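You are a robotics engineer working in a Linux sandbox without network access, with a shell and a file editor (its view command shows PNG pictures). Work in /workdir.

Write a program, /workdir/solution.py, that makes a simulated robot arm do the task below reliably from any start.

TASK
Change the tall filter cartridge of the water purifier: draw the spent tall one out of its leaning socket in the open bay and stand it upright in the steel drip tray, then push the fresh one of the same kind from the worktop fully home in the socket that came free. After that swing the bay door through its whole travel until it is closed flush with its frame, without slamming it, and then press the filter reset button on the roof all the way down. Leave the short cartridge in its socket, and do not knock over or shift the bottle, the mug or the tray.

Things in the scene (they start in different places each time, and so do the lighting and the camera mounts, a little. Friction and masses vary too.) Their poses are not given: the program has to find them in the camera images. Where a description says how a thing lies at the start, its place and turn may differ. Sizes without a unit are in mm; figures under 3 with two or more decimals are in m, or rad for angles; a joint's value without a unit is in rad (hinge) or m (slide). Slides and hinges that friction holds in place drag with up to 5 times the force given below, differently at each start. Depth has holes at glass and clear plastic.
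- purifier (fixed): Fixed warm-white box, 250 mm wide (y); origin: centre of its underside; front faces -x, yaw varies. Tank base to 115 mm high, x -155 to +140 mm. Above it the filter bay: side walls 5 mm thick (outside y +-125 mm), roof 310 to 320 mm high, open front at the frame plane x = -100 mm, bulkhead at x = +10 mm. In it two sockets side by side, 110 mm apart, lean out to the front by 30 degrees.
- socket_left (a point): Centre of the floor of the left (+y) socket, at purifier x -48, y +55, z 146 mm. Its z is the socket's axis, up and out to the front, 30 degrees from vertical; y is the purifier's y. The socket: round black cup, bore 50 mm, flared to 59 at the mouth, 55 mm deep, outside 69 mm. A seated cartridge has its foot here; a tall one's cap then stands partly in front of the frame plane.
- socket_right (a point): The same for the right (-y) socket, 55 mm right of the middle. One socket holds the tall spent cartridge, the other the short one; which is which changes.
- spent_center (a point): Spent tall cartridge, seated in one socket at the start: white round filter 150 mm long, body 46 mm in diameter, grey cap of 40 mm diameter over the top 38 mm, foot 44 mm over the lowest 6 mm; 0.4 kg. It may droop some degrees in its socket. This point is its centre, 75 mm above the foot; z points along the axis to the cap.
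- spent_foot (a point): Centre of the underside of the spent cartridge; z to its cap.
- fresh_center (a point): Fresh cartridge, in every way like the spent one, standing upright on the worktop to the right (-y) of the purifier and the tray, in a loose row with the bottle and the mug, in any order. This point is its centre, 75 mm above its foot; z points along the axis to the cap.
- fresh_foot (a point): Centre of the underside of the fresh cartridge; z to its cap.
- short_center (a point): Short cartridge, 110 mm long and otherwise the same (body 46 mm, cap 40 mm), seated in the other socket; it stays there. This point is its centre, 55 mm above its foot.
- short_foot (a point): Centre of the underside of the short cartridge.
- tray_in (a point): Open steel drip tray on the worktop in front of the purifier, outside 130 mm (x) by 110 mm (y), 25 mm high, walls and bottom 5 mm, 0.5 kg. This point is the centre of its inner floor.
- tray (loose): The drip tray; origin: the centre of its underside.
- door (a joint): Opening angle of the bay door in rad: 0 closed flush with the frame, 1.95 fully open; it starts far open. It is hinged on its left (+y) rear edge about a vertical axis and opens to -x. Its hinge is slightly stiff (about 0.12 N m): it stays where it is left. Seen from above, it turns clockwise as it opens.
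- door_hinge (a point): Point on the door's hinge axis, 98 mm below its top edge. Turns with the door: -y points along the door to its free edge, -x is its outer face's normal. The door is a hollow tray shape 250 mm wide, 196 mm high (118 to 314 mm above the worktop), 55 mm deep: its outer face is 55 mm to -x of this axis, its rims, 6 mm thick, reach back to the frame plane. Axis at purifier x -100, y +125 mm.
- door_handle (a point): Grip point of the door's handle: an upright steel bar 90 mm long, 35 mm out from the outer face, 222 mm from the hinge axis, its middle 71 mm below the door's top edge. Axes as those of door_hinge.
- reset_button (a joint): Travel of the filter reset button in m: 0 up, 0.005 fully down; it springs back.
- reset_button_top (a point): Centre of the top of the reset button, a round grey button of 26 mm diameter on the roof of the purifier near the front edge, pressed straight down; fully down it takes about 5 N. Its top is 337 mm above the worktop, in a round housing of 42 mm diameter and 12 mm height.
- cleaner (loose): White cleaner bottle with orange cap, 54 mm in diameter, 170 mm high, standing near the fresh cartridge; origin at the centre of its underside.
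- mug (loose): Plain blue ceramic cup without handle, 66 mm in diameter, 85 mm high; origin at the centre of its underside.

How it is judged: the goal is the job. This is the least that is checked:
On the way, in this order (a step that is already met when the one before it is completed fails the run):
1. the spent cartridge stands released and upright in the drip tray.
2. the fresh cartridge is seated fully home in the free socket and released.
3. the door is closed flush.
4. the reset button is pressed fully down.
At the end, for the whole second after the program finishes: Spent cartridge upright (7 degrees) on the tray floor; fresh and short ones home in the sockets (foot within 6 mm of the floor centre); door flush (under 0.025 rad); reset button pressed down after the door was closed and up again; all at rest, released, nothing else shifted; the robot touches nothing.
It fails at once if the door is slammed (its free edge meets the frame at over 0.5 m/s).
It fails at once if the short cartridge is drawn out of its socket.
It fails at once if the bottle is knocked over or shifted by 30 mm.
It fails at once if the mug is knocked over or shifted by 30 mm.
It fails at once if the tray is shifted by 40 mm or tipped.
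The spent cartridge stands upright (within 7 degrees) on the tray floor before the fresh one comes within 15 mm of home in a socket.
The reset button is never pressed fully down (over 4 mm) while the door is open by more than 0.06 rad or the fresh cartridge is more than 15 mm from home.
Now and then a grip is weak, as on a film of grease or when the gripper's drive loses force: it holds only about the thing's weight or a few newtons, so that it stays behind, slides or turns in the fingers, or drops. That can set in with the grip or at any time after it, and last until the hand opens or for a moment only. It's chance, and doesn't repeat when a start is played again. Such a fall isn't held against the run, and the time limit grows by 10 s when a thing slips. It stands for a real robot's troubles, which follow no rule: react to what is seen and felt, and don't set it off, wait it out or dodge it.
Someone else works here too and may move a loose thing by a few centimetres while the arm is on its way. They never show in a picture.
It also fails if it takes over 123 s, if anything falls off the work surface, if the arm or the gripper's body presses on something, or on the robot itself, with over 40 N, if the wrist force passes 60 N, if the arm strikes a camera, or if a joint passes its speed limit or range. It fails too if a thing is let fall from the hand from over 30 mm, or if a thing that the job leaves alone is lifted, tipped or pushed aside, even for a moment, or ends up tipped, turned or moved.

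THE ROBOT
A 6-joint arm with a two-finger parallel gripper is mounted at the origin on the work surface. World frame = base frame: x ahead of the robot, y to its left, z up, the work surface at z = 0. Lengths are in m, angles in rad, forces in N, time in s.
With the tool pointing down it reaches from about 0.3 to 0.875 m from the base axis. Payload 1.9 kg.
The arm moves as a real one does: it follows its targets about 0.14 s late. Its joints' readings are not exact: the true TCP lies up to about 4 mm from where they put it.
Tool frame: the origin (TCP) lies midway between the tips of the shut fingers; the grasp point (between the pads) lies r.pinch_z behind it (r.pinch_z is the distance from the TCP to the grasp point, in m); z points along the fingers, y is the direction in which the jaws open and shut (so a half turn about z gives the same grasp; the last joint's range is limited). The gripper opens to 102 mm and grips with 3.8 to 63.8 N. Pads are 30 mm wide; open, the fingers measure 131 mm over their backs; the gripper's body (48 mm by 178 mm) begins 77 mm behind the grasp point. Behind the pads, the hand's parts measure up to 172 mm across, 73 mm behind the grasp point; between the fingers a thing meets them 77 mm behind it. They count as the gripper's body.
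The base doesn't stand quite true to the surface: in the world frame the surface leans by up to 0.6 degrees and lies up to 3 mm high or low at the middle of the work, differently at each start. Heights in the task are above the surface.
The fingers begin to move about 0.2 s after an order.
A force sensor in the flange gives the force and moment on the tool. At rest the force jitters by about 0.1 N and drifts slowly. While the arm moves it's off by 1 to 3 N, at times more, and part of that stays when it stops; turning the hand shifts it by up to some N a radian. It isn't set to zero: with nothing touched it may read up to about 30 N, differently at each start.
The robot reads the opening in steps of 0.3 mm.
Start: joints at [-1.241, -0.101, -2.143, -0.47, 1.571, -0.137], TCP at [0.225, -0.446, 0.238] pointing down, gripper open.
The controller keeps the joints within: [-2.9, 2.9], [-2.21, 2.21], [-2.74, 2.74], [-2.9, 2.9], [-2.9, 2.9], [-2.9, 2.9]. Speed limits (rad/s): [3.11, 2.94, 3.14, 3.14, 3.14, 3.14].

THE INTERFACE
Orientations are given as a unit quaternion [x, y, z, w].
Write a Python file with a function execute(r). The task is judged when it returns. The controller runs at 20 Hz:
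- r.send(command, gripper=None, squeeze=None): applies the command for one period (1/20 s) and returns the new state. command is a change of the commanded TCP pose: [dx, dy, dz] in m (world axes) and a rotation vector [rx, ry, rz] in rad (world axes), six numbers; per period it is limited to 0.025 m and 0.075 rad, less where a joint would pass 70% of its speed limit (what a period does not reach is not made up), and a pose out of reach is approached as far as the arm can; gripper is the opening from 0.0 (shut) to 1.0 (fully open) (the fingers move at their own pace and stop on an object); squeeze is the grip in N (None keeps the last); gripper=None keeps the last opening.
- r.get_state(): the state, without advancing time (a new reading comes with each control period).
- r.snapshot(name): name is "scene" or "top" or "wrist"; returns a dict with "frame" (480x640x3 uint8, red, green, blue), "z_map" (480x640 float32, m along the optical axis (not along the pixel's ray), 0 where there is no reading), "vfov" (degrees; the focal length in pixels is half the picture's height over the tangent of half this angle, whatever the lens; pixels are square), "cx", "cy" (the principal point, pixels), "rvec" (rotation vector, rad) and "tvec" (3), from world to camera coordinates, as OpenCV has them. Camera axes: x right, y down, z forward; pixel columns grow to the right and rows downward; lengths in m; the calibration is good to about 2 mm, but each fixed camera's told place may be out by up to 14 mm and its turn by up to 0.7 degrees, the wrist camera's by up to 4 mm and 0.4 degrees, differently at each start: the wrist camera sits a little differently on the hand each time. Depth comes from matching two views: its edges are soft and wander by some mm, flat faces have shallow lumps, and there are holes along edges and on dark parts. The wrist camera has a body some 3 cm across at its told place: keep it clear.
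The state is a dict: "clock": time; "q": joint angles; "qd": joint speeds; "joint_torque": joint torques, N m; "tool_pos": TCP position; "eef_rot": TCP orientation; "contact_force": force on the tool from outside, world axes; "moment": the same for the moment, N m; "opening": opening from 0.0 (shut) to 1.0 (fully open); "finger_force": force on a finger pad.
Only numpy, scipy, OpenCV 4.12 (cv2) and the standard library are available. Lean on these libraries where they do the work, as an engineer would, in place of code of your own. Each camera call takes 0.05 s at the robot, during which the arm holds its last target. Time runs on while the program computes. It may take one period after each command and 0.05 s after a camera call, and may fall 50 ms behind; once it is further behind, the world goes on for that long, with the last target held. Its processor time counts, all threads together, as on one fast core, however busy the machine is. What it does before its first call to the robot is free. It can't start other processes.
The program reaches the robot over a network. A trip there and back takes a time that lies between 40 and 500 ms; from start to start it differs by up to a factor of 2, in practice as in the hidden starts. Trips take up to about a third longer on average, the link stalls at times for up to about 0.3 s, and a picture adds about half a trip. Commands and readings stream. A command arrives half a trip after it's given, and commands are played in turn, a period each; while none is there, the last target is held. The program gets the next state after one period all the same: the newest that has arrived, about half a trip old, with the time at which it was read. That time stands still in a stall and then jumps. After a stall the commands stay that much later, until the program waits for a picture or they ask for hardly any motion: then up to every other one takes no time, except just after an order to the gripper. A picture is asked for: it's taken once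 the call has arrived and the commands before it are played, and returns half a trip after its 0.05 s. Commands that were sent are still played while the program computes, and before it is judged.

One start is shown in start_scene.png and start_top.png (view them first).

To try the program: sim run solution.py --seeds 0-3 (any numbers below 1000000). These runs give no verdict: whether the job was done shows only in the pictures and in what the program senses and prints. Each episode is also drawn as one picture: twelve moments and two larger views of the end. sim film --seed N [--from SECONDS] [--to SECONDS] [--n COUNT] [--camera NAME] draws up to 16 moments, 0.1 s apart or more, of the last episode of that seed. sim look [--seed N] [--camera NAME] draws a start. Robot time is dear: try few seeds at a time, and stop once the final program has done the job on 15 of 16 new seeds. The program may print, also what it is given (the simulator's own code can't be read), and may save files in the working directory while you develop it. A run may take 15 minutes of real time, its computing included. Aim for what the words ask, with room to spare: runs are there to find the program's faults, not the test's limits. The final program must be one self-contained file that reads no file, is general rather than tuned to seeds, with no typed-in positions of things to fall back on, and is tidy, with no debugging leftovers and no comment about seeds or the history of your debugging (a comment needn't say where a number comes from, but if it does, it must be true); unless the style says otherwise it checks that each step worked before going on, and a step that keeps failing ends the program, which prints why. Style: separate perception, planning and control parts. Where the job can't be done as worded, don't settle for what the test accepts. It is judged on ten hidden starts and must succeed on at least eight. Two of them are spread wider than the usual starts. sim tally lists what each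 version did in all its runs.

View /workdir/start_scene.png

View /workdir/start_top.png

```bash
cd /workdir; ls -la; sim --help; sim run --help; sim film --help; sim look --help; nproc; python3 -V
```

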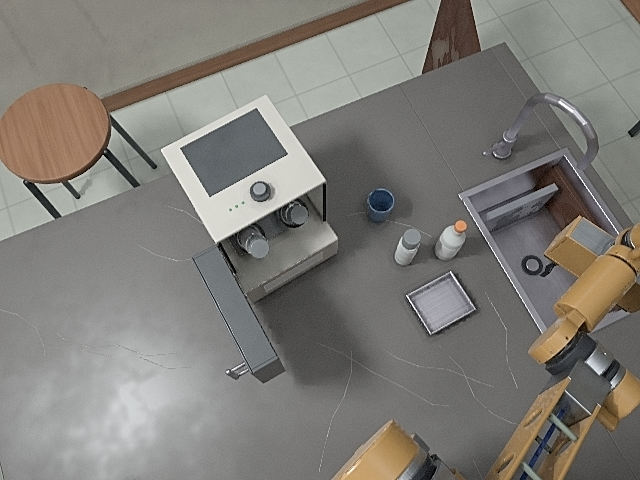

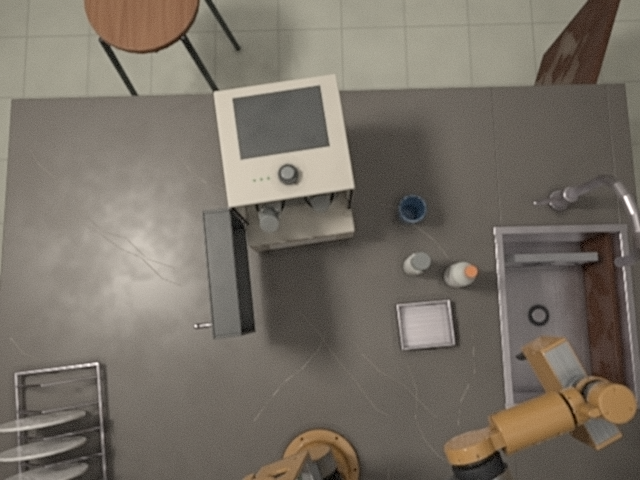

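```text
total 892
drwxr-xr-x  3 agent agent   4096 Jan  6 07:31 .
drwxr-xr-x 23 root  root    4096 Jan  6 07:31 ..
drwxr-xr-x  2 agent agent   4096 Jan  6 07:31 pics
-rw-r--r--  1 agent agent 466569 Jan  1  1970 start_scene.png
-rw-r--r--  1 agent agent 432746 Jan  1  1970 start_top.png
usage: sim [-h] {run,look,film,tally} ...

positional arguments:
  {run,look,film,tally}

options:
  -h, --help            show this help message and exit
usage: sim run [-h] [--seeds SEEDS] [--film] program

positional arguments:
  program

options:
  -h, --help     show this help message and exit
  --seeds SEEDS
  --film
usage: sim film [-h] [--seed SEED] [--from START] [--to STOP] [--n N]
                [--camera CAMERA]

options:
  -h, --help       show this help message and exit
  --seed SEED
  --from START
  --to STOP
  --n N
  --camera CAMERA
usage: sim look [-h] [--seed SEED] [--camera CAMERA]

options:
  -h, --help       show this help message and exit
  --seed SEED
  --camera CAMERA
4
Python 3.13.15
```

```bash
cd /workdir; mkdir -p data; cat > grab.py <<'E'
import numpy as np, pickle, os, time
def execute(r):
    d={}
    d['state']=r.get_state()
    print(d['state'], r.pinch_z, [a for a in dir(r) if not a.startswith('_')])
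    for n in ['scene','top','wrist']:
        d[n]=r.snapshot(n)
        print(n, r.get_state()['clock'], {k:v for k,v in d[n].items() if k not in('frame','z_map')})
    k=len(os.listdir('data'))
    pickle.dump(d,open('data/g%d_%d.pkl'%(k,int(abs(d['top']['tvec'][0])*1e5)),'wb'))
E
time sim run grab.py --seeds 0-3; ls data pics; sim tally; python3 -c "import matplotlib; print(matplotlib.__version__)"; pip list 2>/dev/null
```

```text
seed 0: ran (2.66 s)
  peaks (forces smoothed over 0.04 s; joint_speed as a share of its limit): {'wrist_N': 0.03, 'joint_speed': 0.0}
  printed:
    {'clock': 0.0, 'q': array([-1.24101976, -0.10129604, -2.14259114, -0.46976035,  1.57079983,
           -0.13705625]), 'qd': array([ 0.00079381, -0.00023427, -0.00128452, -0.00131842, -0.0010121 ,
           -0.00014516]), 'joint_torque': array([-5.56401976e-02, -1.84746009e+01,  2.11729209e+01, -4.52595424e+00,
           -1.88984423e-03,  4.50899889e-03]), 'tool_pos': array([ 0.22496329, -0.44634376,  0.23832408]), 'eef_rot': array([ 8.51486954e-01, -5.24375658e-01, -2.83862717e-04, -2.36092141e-04]), 'contact_force': array([  6.32602035,  11.76093709, -19.67420103]), 'moment': array([ 0.36326688, -0.02970287,  0.09998497]), 'finger_force': 0.0, 'opening': 0.9993919183993724} 0.0115 ['Unreachable', 'get_state', 'pinch_z', 'send', 'snapshot']
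    scene 0.2667 {'vfov': 49.2168508573498, 'cx': 319.50368660367116, 'cy': 249.7071564399182, 'rvec': array([ 1.65554944, -2.440964  ,  0.3501211 ]), 'tvec': array([0.15920998, 0.51399027, 1.17626537])}
    top 0.7917 {'vfov': 48.355947107159196, 'cx': 325.60864737965966, 'cy': 239.88341346031777, 'rvec': array([ 2.15053605, -2.14008406,  0.14460773]), 'tvec': array([-0.02667606,  0.54277468,  1.29233749])}
    wrist 1.2167 {'vfov': 60.69721692087306, 'cx': 316.27003224787796, 'cy': 237.40737246197654, 'rvec': array([-0.70846284,  2.97272601,  0.39122462]), 'tvec': array([-0.00261027,  0.44881415,  0.54365072])}
seed 1: ran (2.59 s)
  peaks (forces smoothed over 0.04 s; joint_speed as a share of its limit): {'wrist_N': 0.03, 'joint_speed': 0.0}
  printed:
    {'clock': 0.0, 'q': array([-1.24099845, -0.10088872, -2.14262494, -0.46981167,  1.57080367,
           -0.13698711]), 'qd': array([-0.00030687, -0.00014618, -0.00141286, -0.0004893 ,  0.00121833,
            0.00071873]), 'joint_torque': array([ 1.22553342e-01, -1.56327416e+01,  2.11454782e+01, -4.50736912e+00,
            2.08556633e-02,  1.05062562e-02]), 'tool_pos': array([ 0.22496681, -0.44631863,  0.23811528]), 'eef_rot': array([ 8.51474333e-01, -5.24395979e-01, -4.33096575e-04, -3.61470976e-04]), 'contact_force': array([  1.64153089, -11.49558067,  -5.08090889]), 'moment': array([ 0.03240279,  0.01194168, -0.00271553]), 'finger_force': 0.0, 'opening': 0.9993919183993724} 0.0115 ['Unreachable', 'get_state', 'pinch_z', 'send', 'snapshot']
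    scene 0.2917 {'vfov': 49.2168508573498, 'cx': 319.50368660367116, 'cy': 249.7071564399182, 'rvec': array([ 1.60499947, -2.44900585,  0.39752455]), 'tvec': array([0.19035149, 0.53557474, 1.15528119])}
    top 0.7667 {'vfov': 48.355947107159196, 'cx': 325.60864737965966, 'cy': 239.88341346031777, 'rvec': array([ 2.17664039, -2.1416821 ,  0.17132966]), 'tvec': array([-0.03475892,  0.53545739,  1.26771269])}
    wrist 1.175 {'vfov': 60.69721692087306, 'cx': 316.27003224787796, 'cy': 237.40737246197654, 'rvec': array([-0.70844021,  2.97262196,  0.39176489]), 'tvec': array([-0.00259785,  0.44872118,  0.54362184])}
seed 2: ran (2.89 s)
  peaks (forces smoothed over 0.04 s; joint_speed as a share of its limit): {'wrist_N': 0.03, 'joint_speed': 0.0}
  printed:
    {'clock': 0.0, 'q': array([-1.24095726, -0.10089094, -2.14339614, -0.46978876,  1.57077976,
           -0.13696605]), 'qd': array([-2.58521995e-04, -5.16264559e-04,  9.18324937e-04, -9.79381795e-05,
            7.06749623e-04, -9.22578397e-04]), 'joint_torque': array([-9.62637851e-02, -1.55322667e+01,  1.93360690e+01, -4.50952479e+00,
           -3.38593603e-03, -8.04150845e-03]), 'tool_pos': array([ 0.22487726, -0.4460118 ,  0.23770217]), 'eef_rot': array([ 8.51479360e-01, -5.24387241e-01, -7.46336525e-04, -6.03947663e-04]), 'contact_force': array([ -0.47653554,  -4.1474146 , -16.95932414]), 'moment': array([ 0.12658623, -0.24533136,  0.05772016]), 'finger_force': 0.0, 'opening': 0.9993919183993724} 0.0115 ['Unreachable', 'get_state', 'pinch_z', 'send', 'snapshot']
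    scene 0.35 {'vfov': 49.2168508573498, 'cx': 319.50368660367116, 'cy': 249.7071564399182, 'rvec': array([ 1.67898919, -2.37937082,  0.3964835 ]), 'tvec': array([0.17234569, 0.52823272, 1.14694804])}
    top 0.8583 {'vfov': 48.355947107159196, 'cx': 325.60864737965966, 'cy': 239.88341346031777, 'rvec': array([ 2.12559173, -2.12922628,  0.11258159]), 'tvec': array([0.00921818, 0.53783863, 1.27385565])}
    wrist 1.4417 {'vfov': 60.69721692087306, 'cx': 316.27003224787796, 'cy': 237.40737246197654, 'rvec': array([-0.70841824,  2.97238935,  0.39299126]), 'tvec': array([-0.00252497,  0.44822485,  0.54346207])}
seed 3: ran (2.93 s)
  peaks (forces smoothed over 0.04 s; joint_speed as a share of its limit): {'wrist_N': 0.01, 'joint_speed': 0.0}
  printed:
    {'clock': 0.0, 'q': array([-1.24098121, -0.1008916 , -2.14341972, -0.46979393,  1.57084571,
           -0.13700092]), 'qd': array([-0.00056364,  0.00049585, -0.00010142,  0.00092894, -0.00018924,
           -0.00028868]), 'joint_torque': array([-1.55241235e-01, -1.57234148e+01,  1.92760476e+01, -4.49099183e+00,
           -5.25308100e-03, -1.56323833e-03]), 'tool_pos': array([ 0.22487888, -0.44600426,  0.23769108]), 'eef_rot': array([ 8.51482197e-01, -5.24382617e-01, -7.32205663e-04, -6.35065159e-04]), 'contact_force': array([5.63743089, 0.17592145, 0.91435316]), 'moment': array([-0.01196282, -0.07310349,  0.05035902]), 'finger_force': 0.0, 'opening': 0.9993919183993724} 0.0115 ['Unreachable', 'get_state', 'pinch_z', 'send', 'snapshot']
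    scene 0.3583 {'vfov': 49.2168508573498, 'cx': 319.50368660367116, 'cy': 249.7071564399182, 'rvec': array([ 1.59259422, -2.43946766,  0.4311232 ]), 'tvec': array([0.18369133, 0.53925778, 1.13797025])}
    top 0.9 {'vfov': 48.355947107159196, 'cx': 325.60864737965966, 'cy': 239.88341346031777, 'rvec': array([ 2.17885184, -2.14632574,  0.11586383]), 'tvec': array([-0.04278297,  0.51253449,  1.31760026])}
    wrist 1.4833 {'vfov': 60.69721692087306, 'cx': 316.27003224787796, 'cy': 237.40737246197654, 'rvec': array([-0.70842101,  2.97239109,  0.39299053]), 'tvec': array([-0.00252376,  0.44823081,  0.54345708])}
4 run
data:
g0_2667.pkl
g1_3475.pkl
g2_921.pkl
g3_4278.pkl

pics:
version 1, grab.py: 4 runs, on seeds 0-3; peak wrist force 0 N, highest fall 0 mm, largest shift of a thing to be left alone 0 mm
The program as it stands hasn't run.

real	0m6.124s
user	0m0.034s
sys	0m0.008s
Traceback (most recent call last):
  File "<string>", line 1, in <module>
    import matplotlib; print(matplotlib.__version__)
    ^^^^^^^^^^^^^^^^^
ModuleNotFoundError: No module named 'matplotlib'
```

```bash
cd /workdir; cat > vis.py <<'E'
import pickle,glob,cv2,numpy as np,sys
from scipy.spatial.transform import Rotation as R
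def cloud(s):
    z=s['z_map'];h,w=z.shape;f=h/2/np.tan(np.radians(s['vfov'])/2)
    u,v=np.meshgrid(np.arange(w),np.arange(h))
    P=np.stack([(u-s['cx'])/f*z,(v-s['cy'])/f*z,z],-1)
    Rm=R.from_rotvec(s['rvec']).as_matrix()
    return (P-s['tvec'])@Rm, z>0
def hm(s,lo=-0.02,hi=0.36):
    P,ok=cloud(s)
    im=cv2.applyColorMap(np.clip((P[...,2]-lo)/(hi-lo)*255,0,255).astype(np.uint8),cv2.COLORMAP_TURBO); im[~ok]=0
    return im
if __name__=='__main__':
  for i,f in enumerate(sorted(glob.glob('data/g*'))):
    d=pickle.load(open(f,'rb'))
    rows=[np.hstack([d[n]['frame'][...,::-1] for n in ['scene','top','wrist']]),np.hstack([hm(d[n]) for n in ['scene','top','wrist']])]
    cv2.imwrite('pics/g%d.png'%i,np.vstack(rows))
    for n in ['scene','top','wrist']:
        Rm=R.from_rotvec(d[n]['rvec']).as_matrix(); c=-Rm.T@d[n]['tvec']; print(n,c)
    Rt=R.from_quat(d['state']['eef_rot']).as_matrix()
    print('cam in tool',Rt.T@(c-d['state']['tool_pos']),'\n',Rt.T@Rm.T)
E
python3 vis.py
```

View /workdir/pics/g0.png

View /workdir/pics/g2.png

```text
scene [0.197413   0.07960663 1.27586242]
top [ 0.35591283 -0.03300509  1.35561384]
wrist [ 0.25671991 -0.51362743  0.40899732]
cam in tool [ 0.0742518   0.00190528 -0.17072777] 
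 [[ 1.10141428e-03 -9.66128740e-01 -2.58058220e-01]
 [ 9.99999359e-01  9.96041214e-04  5.39062564e-04]
 [-2.63767213e-04 -2.58058649e-01  9.66129217e-01]]
scene [0.19529058 0.11048462 1.26783412]
top [ 3.56144469e-01 -1.03656709e-03  1.32972866e+00]
wrist [ 0.25673357 -0.51367437  0.40878928]
cam in tool [ 0.07425497  0.00191537 -0.17075733] 
 [[ 1.14456913e-03 -9.66136473e-01 -2.58029080e-01]
 [ 9.99999307e-01  1.03474462e-03  5.61424406e-04]
 [-2.75418394e-04 -2.58029543e-01  9.66136988e-01]]
scene [0.16492714 0.11065396 1.25887942]
top [ 0.34761324 -0.04353398  1.33765968]
wrist [ 0.25667241 -0.51348962  0.40830209]
cam in tool [ 0.07424234  0.00193206 -0.17074209] 
 [[ 1.13037310e-03 -9.66132365e-01 -2.58044522e-01]
 [ 9.99999331e-01  1.02903269e-03  5.27779300e-04]
 [-2.44368416e-04 -2.58044946e-01  9.66132882e-01]]
scene [0.17426874 0.11736499 1.25513888]
top [ 0.36436945 -0.04120395  1.36606354]
wrist [ 0.25667512 -0.51349273  0.40829638]
cam in tool [ 0.07425084  0.00192512 -0.17074826] 
 [[ 1.12067197e-03 -9.66134884e-01 -2.58035133e-01]
 [ 9.99999324e-01  1.00273121e-03  5.88670287e-04]
 [-3.09995019e-04 -2.58035618e-01  9.66135355e-01]]
```

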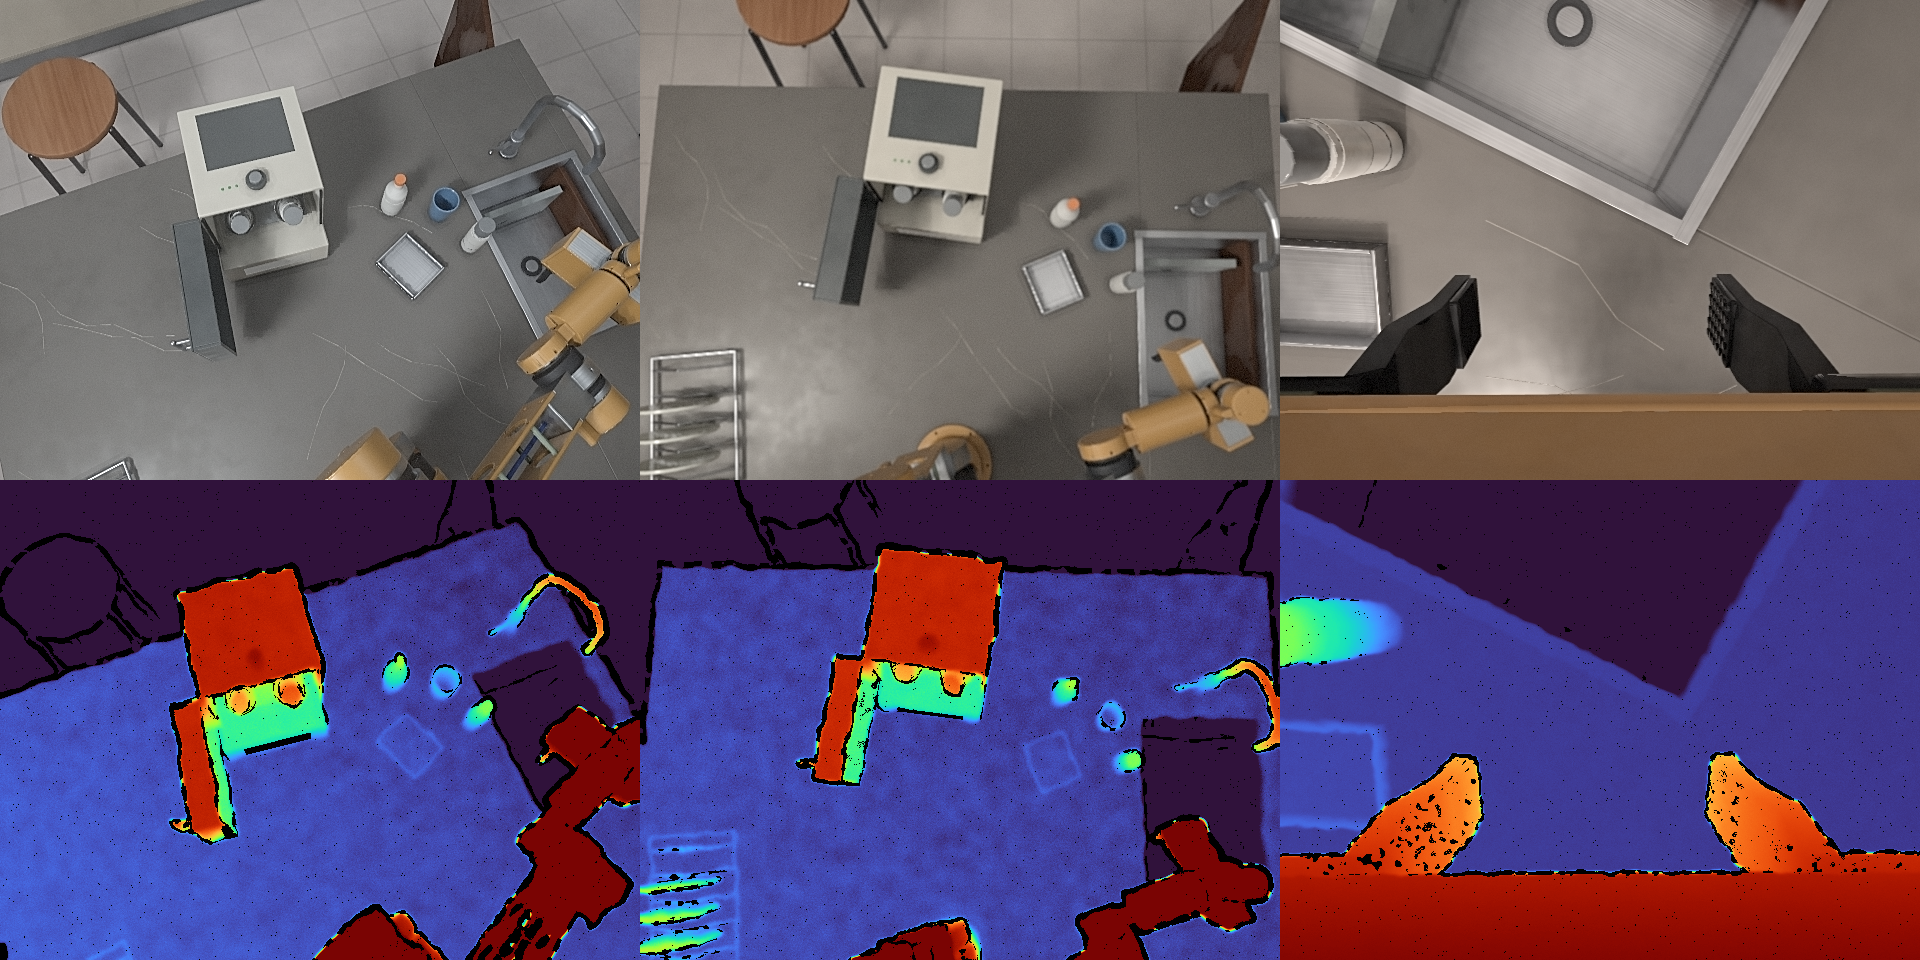

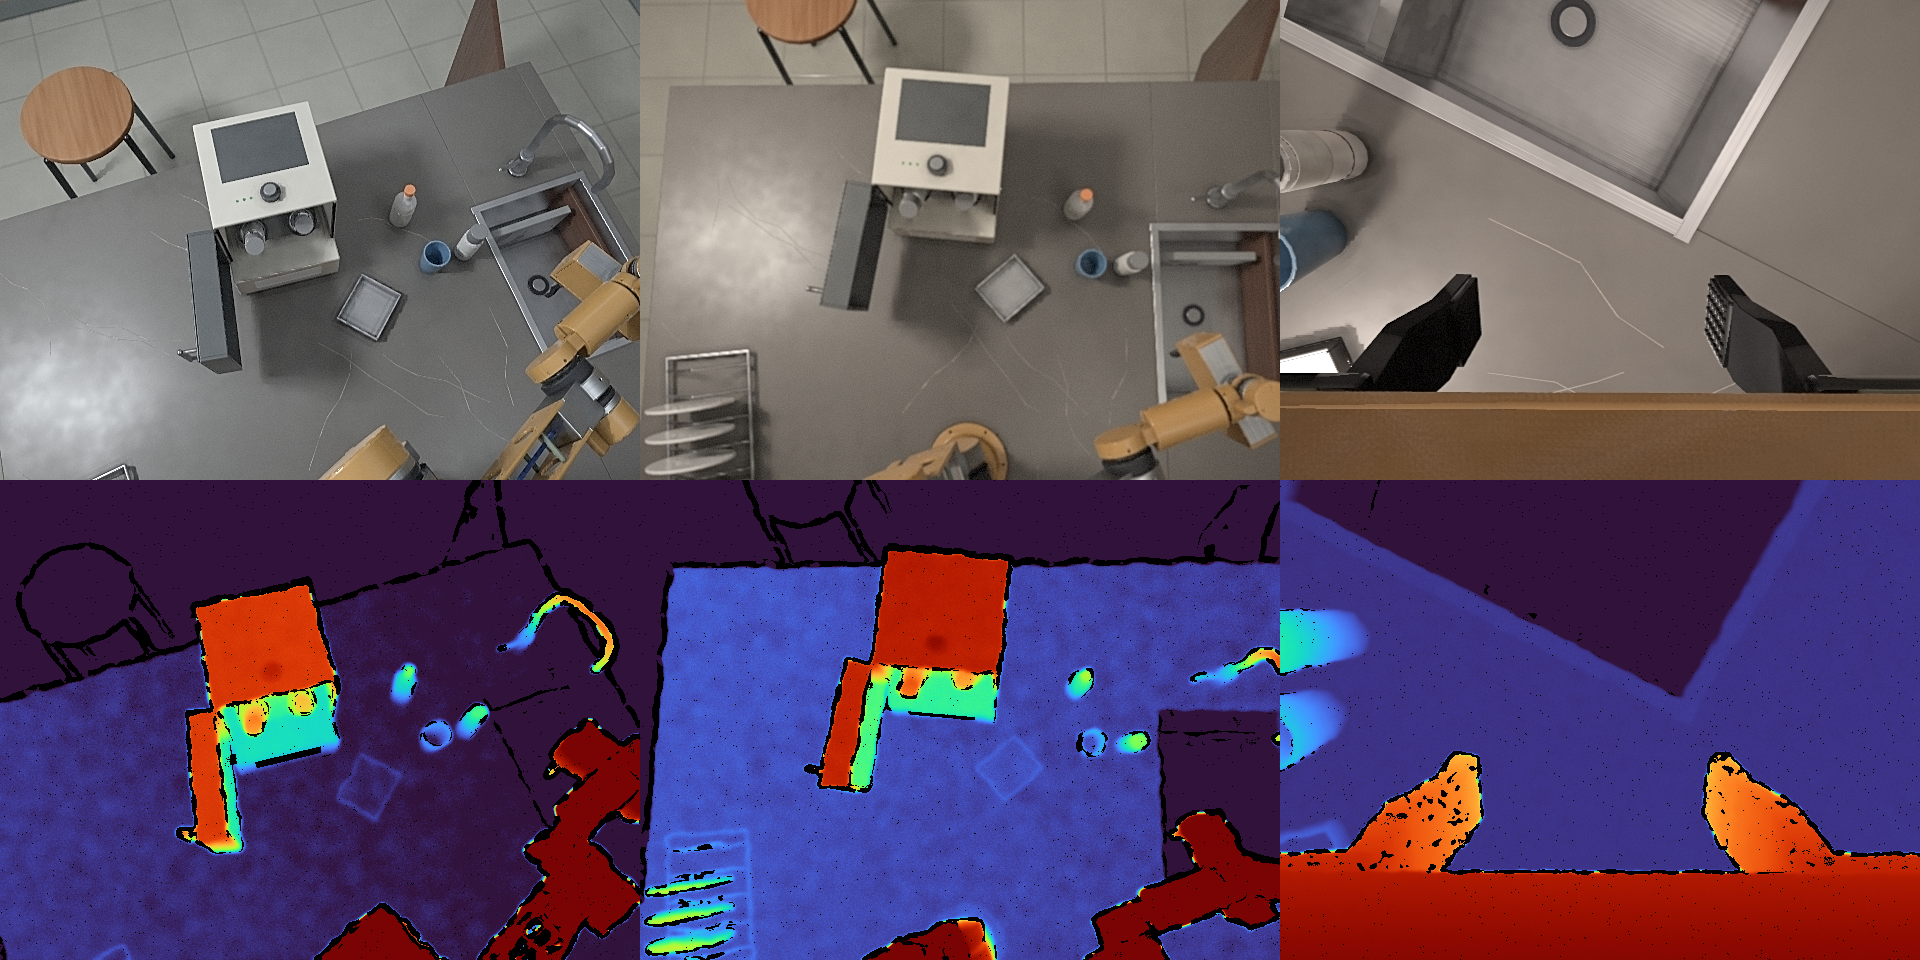

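```bash
cd /workdir; for s in 4 5 6 7 8 9 10 11 12 13 14 15; do sim look --seed $s --camera top; done; ls pics; sim look --seed 1 --camera foo
```

```text
picture: /workdir/pics/look_1.png
picture: /workdir/pics/look_2.png
picture: /workdir/pics/look_3.png
picture: /workdir/pics/look_4.png
picture: /workdir/pics/look_5.png
picture: /workdir/pics/look_6.png
picture: /workdir/pics/look_7.png
picture: /workdir/pics/look_8.png
picture: /workdir/pics/look_9.png
picture: /workdir/pics/look_10.png
picture: /workdir/pics/look_11.png
picture: /workdir/pics/look_12.png
g0.png
g1.png
g2.png
g3.png
look_1.png
look_10.png
look_11.png
look_12.png
look_2.png
look_3.png
look_4.png
look_5.png
look_6.png
look_7.png
look_8.png
look_9.png
refused: cameras: scene, top, wrist
```

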